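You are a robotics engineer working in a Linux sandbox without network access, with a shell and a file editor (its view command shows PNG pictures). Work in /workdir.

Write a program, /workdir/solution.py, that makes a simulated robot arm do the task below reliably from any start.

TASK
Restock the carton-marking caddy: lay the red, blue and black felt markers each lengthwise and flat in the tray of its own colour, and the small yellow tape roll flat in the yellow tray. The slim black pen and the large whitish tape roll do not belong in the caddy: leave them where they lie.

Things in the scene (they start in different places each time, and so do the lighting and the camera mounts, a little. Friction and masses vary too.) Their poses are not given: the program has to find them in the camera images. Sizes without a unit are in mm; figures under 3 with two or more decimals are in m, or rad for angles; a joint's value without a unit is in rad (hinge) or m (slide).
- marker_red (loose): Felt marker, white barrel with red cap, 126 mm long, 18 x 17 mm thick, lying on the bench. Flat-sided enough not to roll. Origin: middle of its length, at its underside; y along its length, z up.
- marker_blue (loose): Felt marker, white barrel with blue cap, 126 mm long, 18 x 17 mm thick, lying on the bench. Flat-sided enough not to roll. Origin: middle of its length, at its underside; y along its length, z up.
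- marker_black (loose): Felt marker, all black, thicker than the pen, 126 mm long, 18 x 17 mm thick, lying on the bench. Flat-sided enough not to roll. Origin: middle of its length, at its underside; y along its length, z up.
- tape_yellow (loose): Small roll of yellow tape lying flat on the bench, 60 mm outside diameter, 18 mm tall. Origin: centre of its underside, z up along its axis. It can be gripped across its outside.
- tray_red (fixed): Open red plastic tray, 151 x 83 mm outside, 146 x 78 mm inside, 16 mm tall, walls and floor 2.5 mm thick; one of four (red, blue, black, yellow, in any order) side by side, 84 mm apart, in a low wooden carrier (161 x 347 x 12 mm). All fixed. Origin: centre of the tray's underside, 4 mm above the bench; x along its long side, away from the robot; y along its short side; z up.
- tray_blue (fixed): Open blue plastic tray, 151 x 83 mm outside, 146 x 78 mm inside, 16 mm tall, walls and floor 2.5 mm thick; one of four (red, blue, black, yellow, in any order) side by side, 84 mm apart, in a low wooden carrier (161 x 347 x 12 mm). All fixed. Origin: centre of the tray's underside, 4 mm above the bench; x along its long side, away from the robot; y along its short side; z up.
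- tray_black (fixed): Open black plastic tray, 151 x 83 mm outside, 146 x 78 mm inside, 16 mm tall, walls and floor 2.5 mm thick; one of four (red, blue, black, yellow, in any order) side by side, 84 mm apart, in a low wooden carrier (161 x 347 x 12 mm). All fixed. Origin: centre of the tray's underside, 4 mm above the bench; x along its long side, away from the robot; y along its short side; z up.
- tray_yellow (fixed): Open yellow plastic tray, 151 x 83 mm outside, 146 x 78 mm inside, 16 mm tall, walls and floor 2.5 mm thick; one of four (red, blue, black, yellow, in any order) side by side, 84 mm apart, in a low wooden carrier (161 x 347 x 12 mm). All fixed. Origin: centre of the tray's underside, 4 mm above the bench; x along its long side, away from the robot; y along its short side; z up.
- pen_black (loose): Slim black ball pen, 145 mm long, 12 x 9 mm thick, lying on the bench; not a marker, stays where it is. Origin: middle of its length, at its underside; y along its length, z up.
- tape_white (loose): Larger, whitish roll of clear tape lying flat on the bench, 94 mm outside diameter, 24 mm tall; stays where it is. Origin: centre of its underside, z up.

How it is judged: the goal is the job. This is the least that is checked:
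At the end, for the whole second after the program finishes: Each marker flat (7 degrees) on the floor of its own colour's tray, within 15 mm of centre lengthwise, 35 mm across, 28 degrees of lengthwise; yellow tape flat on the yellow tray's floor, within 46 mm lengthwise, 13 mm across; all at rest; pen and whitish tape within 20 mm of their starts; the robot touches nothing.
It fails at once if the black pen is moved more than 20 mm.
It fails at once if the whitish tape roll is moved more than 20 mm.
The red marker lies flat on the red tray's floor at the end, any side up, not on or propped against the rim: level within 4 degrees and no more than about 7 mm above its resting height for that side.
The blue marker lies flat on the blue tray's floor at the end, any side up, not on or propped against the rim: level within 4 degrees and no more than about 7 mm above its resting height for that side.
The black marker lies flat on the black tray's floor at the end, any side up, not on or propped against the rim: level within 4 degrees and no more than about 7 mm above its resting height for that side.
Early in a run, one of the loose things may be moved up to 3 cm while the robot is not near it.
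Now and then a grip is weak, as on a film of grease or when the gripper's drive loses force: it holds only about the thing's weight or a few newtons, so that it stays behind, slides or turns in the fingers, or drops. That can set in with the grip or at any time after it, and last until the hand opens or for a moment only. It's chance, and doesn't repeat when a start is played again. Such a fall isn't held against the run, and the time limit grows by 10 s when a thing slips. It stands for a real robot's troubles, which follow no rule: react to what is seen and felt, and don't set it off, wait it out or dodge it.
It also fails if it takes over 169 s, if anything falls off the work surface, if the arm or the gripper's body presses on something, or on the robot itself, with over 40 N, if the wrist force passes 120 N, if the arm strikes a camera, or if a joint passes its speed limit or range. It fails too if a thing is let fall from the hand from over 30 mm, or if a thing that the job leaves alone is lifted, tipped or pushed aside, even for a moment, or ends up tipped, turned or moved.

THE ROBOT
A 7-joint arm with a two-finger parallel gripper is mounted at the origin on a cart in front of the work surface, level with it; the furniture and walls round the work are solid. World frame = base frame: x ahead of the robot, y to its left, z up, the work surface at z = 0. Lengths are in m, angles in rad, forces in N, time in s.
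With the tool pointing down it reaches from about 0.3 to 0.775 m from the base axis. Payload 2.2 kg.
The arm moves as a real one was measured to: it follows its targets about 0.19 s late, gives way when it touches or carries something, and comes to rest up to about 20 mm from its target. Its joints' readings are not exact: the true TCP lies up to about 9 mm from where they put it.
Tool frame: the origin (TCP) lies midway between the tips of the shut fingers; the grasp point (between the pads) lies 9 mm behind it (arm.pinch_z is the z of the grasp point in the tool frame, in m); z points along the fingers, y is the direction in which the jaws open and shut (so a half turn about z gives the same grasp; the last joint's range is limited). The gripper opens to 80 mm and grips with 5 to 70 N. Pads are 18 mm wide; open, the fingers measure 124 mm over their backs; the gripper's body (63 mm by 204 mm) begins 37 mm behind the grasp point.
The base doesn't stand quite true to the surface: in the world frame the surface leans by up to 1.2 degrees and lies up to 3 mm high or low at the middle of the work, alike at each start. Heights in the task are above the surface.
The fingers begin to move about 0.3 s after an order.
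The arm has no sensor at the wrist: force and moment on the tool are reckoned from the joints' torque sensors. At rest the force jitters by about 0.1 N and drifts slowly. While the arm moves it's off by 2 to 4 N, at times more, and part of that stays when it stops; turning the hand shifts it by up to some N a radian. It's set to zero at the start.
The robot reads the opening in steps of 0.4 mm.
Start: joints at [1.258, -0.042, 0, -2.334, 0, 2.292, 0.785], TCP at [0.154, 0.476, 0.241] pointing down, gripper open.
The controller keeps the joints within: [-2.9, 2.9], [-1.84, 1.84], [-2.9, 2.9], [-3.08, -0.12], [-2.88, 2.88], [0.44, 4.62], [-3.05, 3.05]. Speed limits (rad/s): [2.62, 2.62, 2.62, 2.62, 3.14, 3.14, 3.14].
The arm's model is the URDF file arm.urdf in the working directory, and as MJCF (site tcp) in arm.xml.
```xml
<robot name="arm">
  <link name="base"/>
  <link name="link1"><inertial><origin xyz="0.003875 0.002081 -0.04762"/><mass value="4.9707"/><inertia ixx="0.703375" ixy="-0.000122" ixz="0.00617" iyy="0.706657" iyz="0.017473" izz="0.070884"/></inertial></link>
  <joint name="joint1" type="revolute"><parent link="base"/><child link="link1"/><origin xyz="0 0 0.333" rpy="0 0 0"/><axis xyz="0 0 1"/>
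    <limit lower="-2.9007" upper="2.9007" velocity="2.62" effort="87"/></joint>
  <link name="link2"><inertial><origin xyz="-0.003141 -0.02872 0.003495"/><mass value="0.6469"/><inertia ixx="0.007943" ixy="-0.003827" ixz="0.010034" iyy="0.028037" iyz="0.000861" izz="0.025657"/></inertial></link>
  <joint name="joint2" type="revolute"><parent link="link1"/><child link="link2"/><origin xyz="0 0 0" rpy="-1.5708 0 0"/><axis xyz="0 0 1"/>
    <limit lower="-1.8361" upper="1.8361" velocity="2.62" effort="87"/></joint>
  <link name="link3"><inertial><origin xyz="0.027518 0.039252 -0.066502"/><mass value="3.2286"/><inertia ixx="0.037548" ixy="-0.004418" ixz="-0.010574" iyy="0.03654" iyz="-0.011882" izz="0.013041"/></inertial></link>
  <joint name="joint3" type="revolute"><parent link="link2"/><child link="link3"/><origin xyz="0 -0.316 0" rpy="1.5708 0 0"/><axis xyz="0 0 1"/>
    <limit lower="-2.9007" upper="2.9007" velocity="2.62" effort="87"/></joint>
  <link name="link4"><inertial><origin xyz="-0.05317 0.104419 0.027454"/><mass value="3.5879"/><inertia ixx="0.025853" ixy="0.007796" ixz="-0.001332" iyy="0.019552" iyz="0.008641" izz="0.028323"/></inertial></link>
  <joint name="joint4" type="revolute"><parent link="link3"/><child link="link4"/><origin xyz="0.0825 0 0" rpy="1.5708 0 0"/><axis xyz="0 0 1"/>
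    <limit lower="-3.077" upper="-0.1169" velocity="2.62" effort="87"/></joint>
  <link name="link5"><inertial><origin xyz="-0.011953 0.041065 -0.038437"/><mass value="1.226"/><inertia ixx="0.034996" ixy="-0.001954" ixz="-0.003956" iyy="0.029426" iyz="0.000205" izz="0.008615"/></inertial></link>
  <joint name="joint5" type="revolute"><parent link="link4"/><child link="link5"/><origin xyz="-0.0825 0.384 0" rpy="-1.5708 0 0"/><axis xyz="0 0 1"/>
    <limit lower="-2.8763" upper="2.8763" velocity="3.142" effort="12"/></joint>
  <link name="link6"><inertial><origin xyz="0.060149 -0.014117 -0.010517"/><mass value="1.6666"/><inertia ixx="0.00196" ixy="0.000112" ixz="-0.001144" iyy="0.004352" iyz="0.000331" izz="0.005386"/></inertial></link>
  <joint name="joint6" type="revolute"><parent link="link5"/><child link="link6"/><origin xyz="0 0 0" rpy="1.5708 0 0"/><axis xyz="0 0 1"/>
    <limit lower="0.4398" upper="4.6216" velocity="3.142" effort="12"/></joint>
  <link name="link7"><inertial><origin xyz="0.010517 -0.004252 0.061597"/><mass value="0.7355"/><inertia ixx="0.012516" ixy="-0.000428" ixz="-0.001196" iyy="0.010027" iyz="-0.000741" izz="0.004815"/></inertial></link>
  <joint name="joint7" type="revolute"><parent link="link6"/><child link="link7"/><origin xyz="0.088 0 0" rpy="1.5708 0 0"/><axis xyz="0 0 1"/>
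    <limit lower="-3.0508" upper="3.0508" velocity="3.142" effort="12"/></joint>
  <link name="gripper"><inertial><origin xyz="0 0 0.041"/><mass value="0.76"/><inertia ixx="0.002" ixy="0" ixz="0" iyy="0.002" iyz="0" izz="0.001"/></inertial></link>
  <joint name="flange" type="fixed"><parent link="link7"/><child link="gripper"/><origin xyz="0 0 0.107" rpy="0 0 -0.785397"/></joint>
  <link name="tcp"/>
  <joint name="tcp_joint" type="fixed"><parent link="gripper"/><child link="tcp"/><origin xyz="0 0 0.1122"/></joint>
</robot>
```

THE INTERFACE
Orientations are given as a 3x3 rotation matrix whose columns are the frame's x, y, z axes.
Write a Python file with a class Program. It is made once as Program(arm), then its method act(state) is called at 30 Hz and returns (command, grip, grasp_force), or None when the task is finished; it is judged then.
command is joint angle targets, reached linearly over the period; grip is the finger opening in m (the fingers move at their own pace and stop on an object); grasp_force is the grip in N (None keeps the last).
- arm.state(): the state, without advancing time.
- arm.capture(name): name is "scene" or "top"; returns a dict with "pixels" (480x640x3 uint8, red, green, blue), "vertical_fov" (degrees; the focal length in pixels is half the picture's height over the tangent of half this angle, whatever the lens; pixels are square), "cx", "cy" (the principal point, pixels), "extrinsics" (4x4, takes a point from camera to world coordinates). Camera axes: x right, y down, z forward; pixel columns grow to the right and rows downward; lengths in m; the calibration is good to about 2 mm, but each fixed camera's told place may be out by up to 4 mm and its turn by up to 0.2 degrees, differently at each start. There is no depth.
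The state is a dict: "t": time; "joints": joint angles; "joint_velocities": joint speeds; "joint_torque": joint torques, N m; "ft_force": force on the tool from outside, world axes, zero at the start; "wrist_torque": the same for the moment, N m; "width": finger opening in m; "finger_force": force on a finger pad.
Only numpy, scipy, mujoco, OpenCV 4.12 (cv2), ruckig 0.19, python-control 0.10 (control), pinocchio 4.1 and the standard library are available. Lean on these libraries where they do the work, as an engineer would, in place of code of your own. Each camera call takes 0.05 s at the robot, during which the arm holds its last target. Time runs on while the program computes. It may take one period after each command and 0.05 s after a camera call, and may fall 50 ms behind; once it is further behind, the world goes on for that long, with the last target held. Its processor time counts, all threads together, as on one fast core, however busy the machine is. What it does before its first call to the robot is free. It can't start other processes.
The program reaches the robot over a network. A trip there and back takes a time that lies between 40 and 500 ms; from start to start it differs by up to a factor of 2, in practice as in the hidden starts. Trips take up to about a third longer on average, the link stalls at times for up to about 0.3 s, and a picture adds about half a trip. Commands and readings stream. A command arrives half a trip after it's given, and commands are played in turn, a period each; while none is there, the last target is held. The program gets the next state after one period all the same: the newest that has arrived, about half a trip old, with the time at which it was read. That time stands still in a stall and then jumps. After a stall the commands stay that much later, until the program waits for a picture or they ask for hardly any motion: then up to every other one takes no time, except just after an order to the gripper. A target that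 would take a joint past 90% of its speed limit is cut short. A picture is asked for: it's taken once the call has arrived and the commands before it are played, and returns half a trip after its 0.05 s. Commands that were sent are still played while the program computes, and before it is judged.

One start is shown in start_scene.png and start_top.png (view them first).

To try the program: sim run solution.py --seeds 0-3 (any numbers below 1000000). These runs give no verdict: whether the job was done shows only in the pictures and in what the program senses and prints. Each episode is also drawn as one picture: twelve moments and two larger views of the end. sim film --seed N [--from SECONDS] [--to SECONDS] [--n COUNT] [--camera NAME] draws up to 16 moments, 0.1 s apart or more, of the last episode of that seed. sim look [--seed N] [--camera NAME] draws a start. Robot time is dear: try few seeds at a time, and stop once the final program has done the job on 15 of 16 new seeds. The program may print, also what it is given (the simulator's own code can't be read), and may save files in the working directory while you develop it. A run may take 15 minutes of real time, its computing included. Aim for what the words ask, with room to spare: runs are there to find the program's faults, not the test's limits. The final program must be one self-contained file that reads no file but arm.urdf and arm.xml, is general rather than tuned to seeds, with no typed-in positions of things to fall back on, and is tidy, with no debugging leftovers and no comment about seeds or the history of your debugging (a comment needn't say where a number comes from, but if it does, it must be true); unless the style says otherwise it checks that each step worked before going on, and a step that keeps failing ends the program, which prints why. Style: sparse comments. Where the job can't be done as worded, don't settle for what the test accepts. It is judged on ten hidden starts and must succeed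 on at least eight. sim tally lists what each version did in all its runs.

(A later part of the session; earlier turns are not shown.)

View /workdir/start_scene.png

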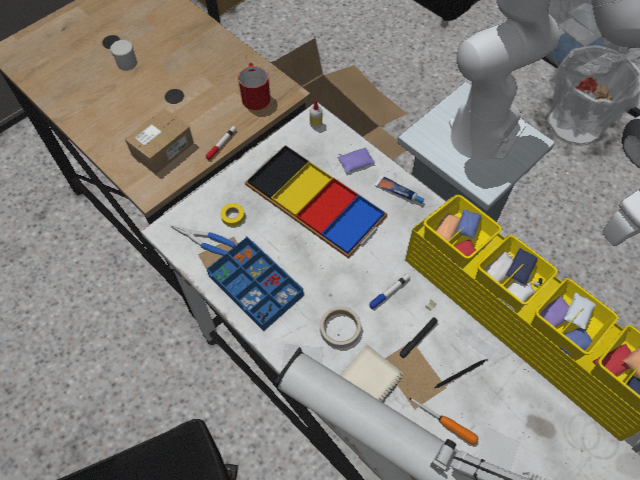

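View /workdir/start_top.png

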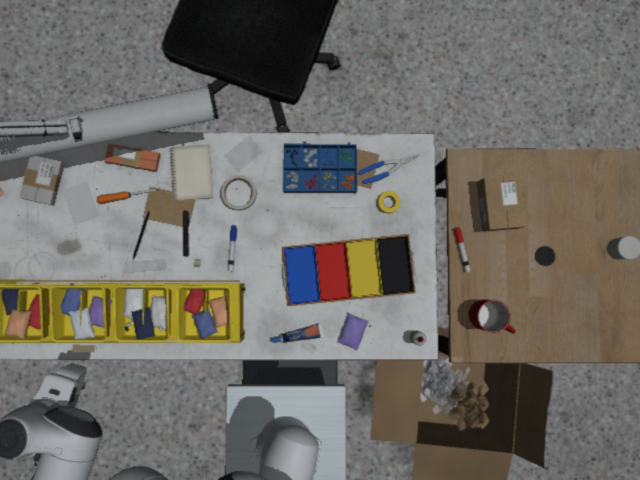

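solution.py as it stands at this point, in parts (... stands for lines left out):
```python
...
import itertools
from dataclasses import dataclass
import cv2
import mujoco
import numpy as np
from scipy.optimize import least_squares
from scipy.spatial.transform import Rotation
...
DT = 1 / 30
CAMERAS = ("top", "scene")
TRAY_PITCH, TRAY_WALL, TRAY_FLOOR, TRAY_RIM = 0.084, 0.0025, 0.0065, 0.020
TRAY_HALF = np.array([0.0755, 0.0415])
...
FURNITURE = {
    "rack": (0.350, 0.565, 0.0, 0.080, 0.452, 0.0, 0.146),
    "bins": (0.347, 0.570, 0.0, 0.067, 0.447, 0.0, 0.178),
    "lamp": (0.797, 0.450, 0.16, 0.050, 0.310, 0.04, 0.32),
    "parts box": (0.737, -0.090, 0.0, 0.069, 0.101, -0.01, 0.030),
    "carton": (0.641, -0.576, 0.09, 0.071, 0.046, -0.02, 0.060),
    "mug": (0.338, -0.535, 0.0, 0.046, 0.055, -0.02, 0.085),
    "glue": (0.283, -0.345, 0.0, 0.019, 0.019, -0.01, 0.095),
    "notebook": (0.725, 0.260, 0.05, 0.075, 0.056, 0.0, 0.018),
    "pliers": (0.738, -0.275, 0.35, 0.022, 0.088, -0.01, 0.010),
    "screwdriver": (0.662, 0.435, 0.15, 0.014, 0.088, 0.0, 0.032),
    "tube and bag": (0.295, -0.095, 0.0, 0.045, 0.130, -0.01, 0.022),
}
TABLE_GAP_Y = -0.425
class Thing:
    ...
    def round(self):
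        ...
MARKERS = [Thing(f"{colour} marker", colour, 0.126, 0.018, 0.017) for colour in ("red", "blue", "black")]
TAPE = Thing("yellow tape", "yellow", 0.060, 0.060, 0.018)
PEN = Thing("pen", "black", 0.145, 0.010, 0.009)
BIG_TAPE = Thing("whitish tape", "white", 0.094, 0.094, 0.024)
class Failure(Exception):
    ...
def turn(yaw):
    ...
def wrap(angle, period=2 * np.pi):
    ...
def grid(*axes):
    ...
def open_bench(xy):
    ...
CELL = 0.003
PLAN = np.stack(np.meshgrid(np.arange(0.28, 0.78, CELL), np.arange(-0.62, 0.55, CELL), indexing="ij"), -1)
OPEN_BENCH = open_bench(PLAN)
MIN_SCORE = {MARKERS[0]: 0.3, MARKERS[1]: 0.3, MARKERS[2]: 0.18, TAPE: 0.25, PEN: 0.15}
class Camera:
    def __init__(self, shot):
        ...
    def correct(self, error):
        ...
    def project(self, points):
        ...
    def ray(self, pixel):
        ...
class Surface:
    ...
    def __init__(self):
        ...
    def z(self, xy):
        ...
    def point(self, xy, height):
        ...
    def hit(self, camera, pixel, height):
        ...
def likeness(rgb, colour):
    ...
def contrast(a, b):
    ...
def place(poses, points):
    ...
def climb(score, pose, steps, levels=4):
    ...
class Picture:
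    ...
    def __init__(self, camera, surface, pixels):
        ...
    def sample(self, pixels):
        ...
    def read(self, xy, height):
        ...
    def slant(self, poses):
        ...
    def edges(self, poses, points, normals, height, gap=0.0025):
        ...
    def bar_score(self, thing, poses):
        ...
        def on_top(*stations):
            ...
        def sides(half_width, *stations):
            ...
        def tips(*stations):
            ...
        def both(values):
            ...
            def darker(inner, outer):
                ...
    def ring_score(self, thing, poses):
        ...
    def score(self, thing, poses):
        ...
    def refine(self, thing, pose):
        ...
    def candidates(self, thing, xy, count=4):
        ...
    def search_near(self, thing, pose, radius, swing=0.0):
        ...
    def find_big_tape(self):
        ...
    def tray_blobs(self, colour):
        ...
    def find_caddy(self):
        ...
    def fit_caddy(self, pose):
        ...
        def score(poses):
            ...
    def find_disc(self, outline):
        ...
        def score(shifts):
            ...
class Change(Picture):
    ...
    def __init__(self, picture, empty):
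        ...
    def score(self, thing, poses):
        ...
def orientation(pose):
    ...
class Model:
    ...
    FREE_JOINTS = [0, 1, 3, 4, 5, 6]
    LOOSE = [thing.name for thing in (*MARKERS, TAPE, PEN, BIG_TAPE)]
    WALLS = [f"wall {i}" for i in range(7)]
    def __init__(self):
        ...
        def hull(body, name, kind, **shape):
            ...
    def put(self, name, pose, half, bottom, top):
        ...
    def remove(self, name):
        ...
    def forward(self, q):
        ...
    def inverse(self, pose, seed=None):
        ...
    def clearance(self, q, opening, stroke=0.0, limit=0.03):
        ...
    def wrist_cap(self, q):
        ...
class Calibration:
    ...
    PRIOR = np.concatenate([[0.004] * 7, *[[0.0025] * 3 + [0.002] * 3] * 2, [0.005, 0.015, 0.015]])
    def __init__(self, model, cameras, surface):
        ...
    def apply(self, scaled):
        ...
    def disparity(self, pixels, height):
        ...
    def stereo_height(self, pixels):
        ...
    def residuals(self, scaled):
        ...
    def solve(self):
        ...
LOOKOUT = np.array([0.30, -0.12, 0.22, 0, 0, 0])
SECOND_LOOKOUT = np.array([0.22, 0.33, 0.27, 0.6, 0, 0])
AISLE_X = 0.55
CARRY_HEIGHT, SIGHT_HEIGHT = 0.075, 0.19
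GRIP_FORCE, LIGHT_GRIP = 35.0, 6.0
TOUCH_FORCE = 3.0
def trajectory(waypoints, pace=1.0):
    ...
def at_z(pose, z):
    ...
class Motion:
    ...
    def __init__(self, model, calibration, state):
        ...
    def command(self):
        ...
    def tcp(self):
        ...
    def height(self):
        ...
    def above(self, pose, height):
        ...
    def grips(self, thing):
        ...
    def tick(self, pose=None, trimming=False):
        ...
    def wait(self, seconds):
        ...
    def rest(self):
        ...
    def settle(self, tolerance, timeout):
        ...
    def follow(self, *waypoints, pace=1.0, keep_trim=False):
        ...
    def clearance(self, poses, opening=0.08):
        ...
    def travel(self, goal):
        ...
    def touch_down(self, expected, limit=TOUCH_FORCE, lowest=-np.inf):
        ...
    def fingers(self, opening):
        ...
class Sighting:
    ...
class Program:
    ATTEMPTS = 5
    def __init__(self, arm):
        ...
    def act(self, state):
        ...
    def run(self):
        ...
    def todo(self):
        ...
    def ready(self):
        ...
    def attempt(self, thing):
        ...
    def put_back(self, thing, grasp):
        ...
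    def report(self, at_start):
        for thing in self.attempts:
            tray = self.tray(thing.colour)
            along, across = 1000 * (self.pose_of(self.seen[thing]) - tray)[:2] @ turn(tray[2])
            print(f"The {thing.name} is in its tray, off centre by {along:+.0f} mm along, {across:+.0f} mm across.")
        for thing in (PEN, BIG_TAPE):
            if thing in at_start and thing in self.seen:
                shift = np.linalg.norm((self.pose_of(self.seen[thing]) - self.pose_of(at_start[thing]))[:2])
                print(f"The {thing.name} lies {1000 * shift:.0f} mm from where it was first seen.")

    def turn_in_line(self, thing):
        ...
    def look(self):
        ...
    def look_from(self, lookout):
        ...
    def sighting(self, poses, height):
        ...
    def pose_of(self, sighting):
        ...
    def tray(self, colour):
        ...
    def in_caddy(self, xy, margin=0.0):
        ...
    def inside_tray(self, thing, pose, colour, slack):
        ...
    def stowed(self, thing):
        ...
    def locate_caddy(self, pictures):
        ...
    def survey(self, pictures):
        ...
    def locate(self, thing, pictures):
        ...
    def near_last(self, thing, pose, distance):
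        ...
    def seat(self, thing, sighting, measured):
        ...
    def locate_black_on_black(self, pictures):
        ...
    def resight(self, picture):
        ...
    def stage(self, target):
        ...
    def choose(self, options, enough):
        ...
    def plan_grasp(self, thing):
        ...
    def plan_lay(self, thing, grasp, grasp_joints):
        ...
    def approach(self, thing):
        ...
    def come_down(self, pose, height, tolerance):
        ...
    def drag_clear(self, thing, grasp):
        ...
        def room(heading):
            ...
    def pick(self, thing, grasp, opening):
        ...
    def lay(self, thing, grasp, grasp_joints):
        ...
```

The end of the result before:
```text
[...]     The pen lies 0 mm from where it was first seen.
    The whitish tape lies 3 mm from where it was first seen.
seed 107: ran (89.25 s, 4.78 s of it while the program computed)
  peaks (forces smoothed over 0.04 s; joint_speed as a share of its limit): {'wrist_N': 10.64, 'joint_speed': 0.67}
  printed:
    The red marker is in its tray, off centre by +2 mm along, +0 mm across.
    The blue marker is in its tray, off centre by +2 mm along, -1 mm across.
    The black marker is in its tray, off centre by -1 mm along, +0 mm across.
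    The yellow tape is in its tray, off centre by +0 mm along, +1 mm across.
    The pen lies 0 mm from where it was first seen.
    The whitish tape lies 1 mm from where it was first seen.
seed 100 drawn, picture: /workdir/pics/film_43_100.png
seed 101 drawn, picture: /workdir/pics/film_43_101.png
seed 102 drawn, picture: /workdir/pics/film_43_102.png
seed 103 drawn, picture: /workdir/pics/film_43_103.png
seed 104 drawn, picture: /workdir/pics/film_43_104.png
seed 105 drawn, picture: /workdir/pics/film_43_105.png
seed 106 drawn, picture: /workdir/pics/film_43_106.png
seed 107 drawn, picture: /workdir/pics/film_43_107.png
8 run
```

```bash
cd /workdir; sim run solution.py --seeds 108-115 > f2.txt; grep -v drawn f2.txt | sed 's/is in its tray, off centre by//;s/from where it was first seen//'; python3 -c "
import cv2,glob,numpy as np
fs=[glob.glob('pics/film_*_%d.png'%s)[0] for s in range(100,116)]
o=[]
for s,f in zip(range(100,116),fs):
    im=cv2.imread(f); a=im[675:,600:][60:290,130:450]; a=cv2.resize(a,None,fx=1.5,fy=1.5,interpolation=cv2.INTER_CUBIC); a=((a/255.)**.75*255).astype(np.uint8); cv2.putText(a,str(s),(5,20),0,.7,(0,255,0),2); o.append(a)
cv2.imwrite('pics/a.png',np.vstack([np.hstack(o[i:i+4]) for i in range(0,16,4)]))"
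```

View /workdir/pics/a.png

```text
seed 108: ran (92.37 s, 4.47 s of it while the program computed)
  peaks (forces smoothed over 0.04 s; joint_speed as a share of its limit): {'wrist_N': 9.01, 'joint_speed': 0.67}
  printed:
    The red marker  +2 mm along, -0 mm across.
    The blue marker  +1 mm along, -0 mm across.
    The black marker  +2 mm along, +0 mm across.
    The yellow tape  -3 mm along, +1 mm across.
    The pen lies 0 mm .
    The whitish tape lies 1 mm .
seed 109: ran (99.23 s, 4.5 s of it while the program computed)
  peaks (forces smoothed over 0.04 s; joint_speed as a share of its limit): {'wrist_N': 12.94, 'joint_speed': 0.65}
  printed:
    The red marker  +2 mm along, -1 mm across.
    The blue marker  -1 mm along, +2 mm across.
    The black marker  +5 mm along, +3 mm across.
    The yellow tape  -1 mm along, +1 mm across.
    The pen lies 0 mm .
    The whitish tape lies 1 mm .
seed 110: ran (88.94 s, 4.64 s of it while the program computed)
  peaks (forces smoothed over 0.04 s; joint_speed as a share of its limit): {'wrist_N': 9.98, 'joint_speed': 0.68}
  printed:
    The red marker  +2 mm along, -0 mm across.
    The blue marker  +2 mm along, -0 mm across.
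    The black marker  +3 mm along, -8 mm across.
    The yellow tape  -2 mm along, +0 mm across.
    The pen lies 2 mm .
    The whitish tape lies 2 mm .
seed 111: ran (91.51 s, 4.72 s of it while the program computed)
  peaks (forces smoothed over 0.04 s; joint_speed as a share of its limit): {'wrist_N': 8.79, 'joint_speed': 0.61}
  printed:
    The red marker  +1 mm along, -1 mm across.
    The blue marker  +2 mm along, -0 mm across.
    The black marker  +1 mm along, +2 mm across.
    The yellow tape  -1 mm along, +1 mm across.
    The pen lies 1 mm .
    The whitish tape lies 2 mm .
seed 112: ran (110.92 s, 4.91 s of it while the program computed)
  peaks (forces smoothed over 0.04 s; joint_speed as a share of its limit): {'wrist_N': 10.36, 'joint_speed': 0.61}
  printed:
    16 s, red marker: the red marker slipped from the fingers.
    The red marker  +2 mm along, -0 mm across.
    The blue marker  +1 mm along, -1 mm across.
    The black marker  +1 mm along, -3 mm across.
    The yellow tape  -1 mm along, +4 mm across.
    The pen lies 0 mm .
    The whitish tape lies 0 mm .
seed 113: ran (90.14 s, 3.72 s of it while the program computed)
  peaks (forces smoothed over 0.04 s; joint_speed as a share of its limit): {'wrist_N': 9.85, 'joint_speed': 0.61}
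  printed:
    The red marker  +3 mm along, -1 mm across.
    The blue marker  +2 mm along, +0 mm across.
    The black marker  +3 mm along, +1 mm across.
    The yellow tape  -1 mm along, +3 mm across.
    The pen lies 0 mm .
    The whitish tape lies 0 mm .
seed 114: ran (97.04 s, 4.12 s of it while the program computed)
  peaks (forces smoothed over 0.04 s; joint_speed as a share of its limit): {'wrist_N': 10.21, 'joint_speed': 0.67}
  printed:
    The red marker  +1 mm along, +1 mm across.
    The blue marker  +5 mm along, -0 mm across.
    The black marker  +2 mm along, +1 mm across.
    The yellow tape  -1 mm along, +1 mm across.
    The pen lies 0 mm .
    The whitish tape lies 2 mm .
seed 115: ran (95.94 s, 4.79 s of it while the program computed)
  peaks (forces smoothed over 0.04 s; joint_speed as a share of its limit): {'wrist_N': 10.46, 'joint_speed': 0.67}
  printed:
    The red marker  +2 mm along, -0 mm across.
    The blue marker  +3 mm along, -1 mm across.
    The black marker  +2 mm along, -0 mm across.
    The yellow tape  -1 mm along, +1 mm across.
    The whitish tape lies 2 mm .
8 run
```

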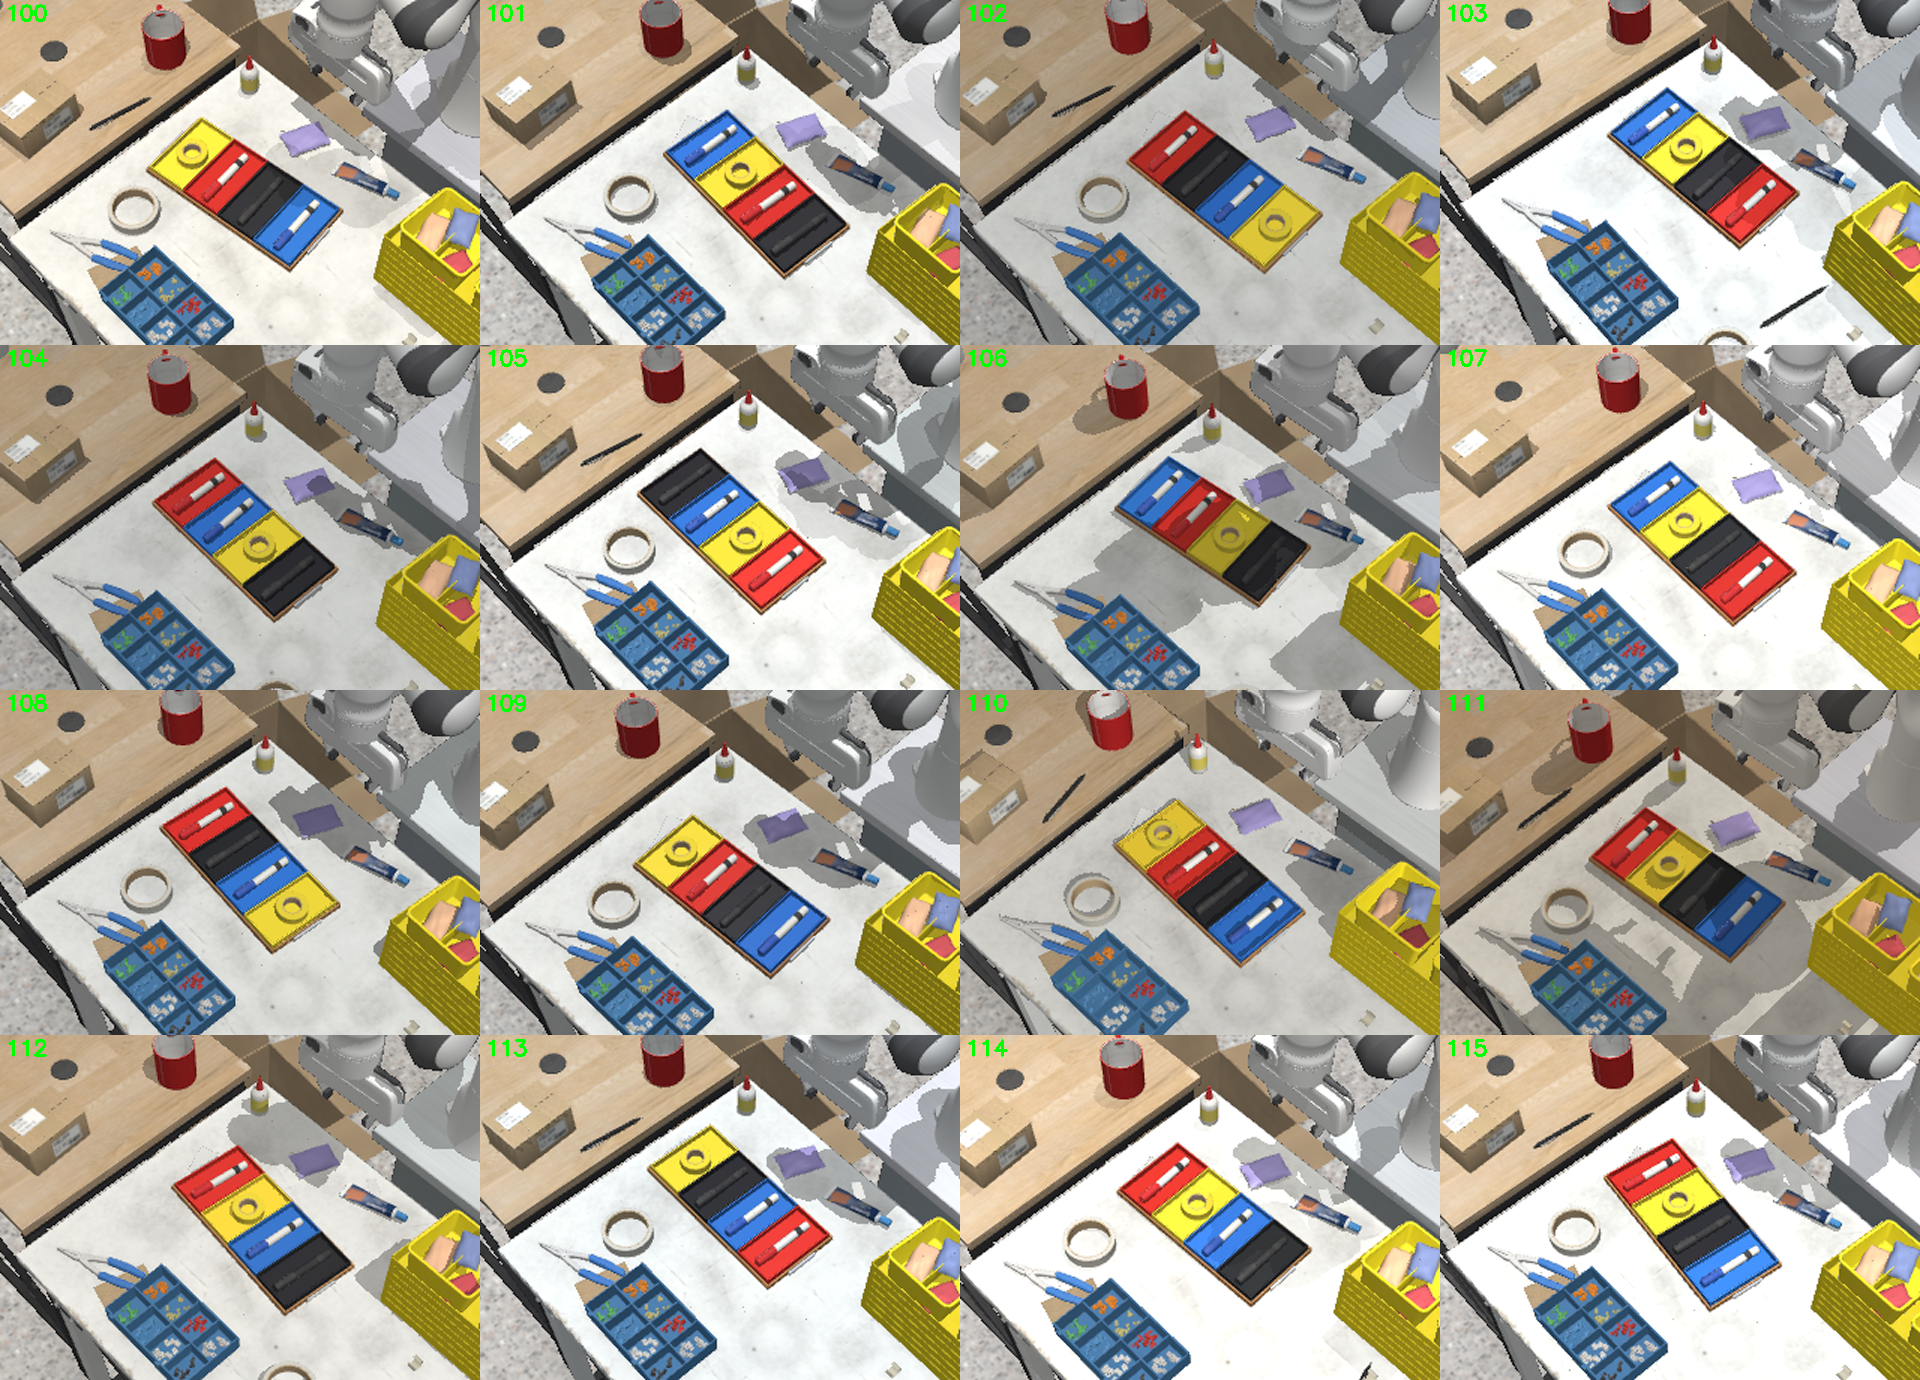

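```bash
cd /workdir; sim tally | tail -25; wc -l solution.py; grep -n "#" solution.py | grep -v -- '-----'; grep -nE "open\(|pickle|seed" solution.py
```

```bash
cd /workdir; cp pics/film_*_115.png pics/b.png
```

View /workdir/pics/b.png

```text
version 1, grab.py: 19 runs, on seeds 0-15; peak wrist force 0 N, highest fall 0 mm, largest shift of a thing to be left alone 0 mm
version 2, probe.py: 1 runs, on seeds 0; peak wrist force 2 N, highest fall 0 mm, largest shift of a thing to be left alone 0 mm
version 3, dev.py: 3 runs, on seeds 0-2; peak wrist force 16 N, highest fall 0 mm, largest shift of a thing to be left alone 0 mm
version 4, dev.py: 6 runs, on seeds 3-8; peak wrist force 17 N, highest fall 0 mm, largest shift of a thing to be left alone 0 mm
version 5, injA.py: 1 runs, on seeds 9; peak wrist force 20 N, highest fall 2 mm, largest shift of a thing to be left alone 0 mm
version 6, injB.py: 1 runs, on seeds 10; peak wrist force 17 N, highest fall 0 mm, largest shift of a thing to be left alone 0 mm
version 7, injC.py: 1 runs, on seeds 11; peak wrist force 9 N, highest fall 28 mm, largest shift of a thing to be left alone 0 mm
version 8, injA.py: 1 runs, on seeds 9; peak wrist force 12 N, highest fall 0 mm, largest shift of a thing to be left alone 0 mm
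version 9, injB.py: 1 runs, on seeds 12; peak wrist force 12 N, highest fall 2 mm, largest shift of a thing to be left alone 0 mm
version 10, injC.py: 1 runs, on seeds 13; peak wrist force 12 N, highest fall 28 mm, largest shift of a thing to be left alone 37 mm
version 11, solution.py as it stands: 16 runs, on seeds 100-115; peak wrist force 15 N, highest fall 9 mm, largest shift of a thing to be left alone 0 mm
1094 solution.py
19:# The cell's fixed furniture, kept clear of: x, y, yaw, half sizes in x and y, bottom, top.
379:        # Lighter or darker than the tray, the marker has the same profile all along its length.
524:        # A thing that moved between the two cameras' pictures makes a false landmark.
878:                continue  # a look-alike that was there from the start
890:                # Too faint to measure its height: unless clear of the walls or stowed before, it may be propped.
1085:            # It has slid or turned in the fingers; in a light grip the tray's floor pushes it level again.
440:    def inverse(self, pose, seed=None):
443:        q = np.array([heading, 0.4, 0, -2.0, 0, 2.4, np.pi / 4 + heading - pose[3]]) if seed is None else seed.copy()
```

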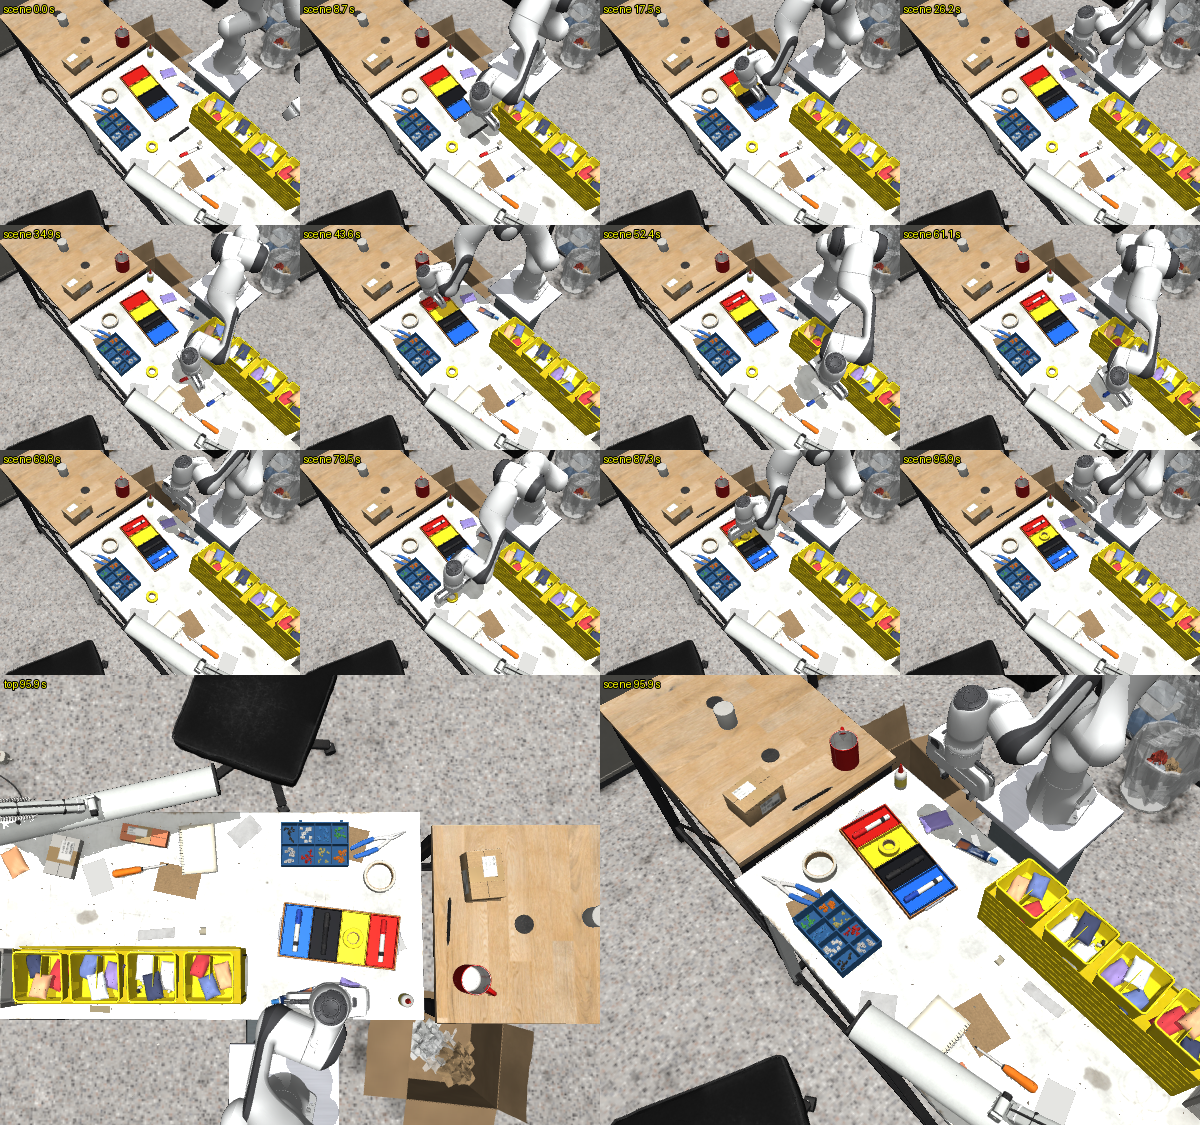

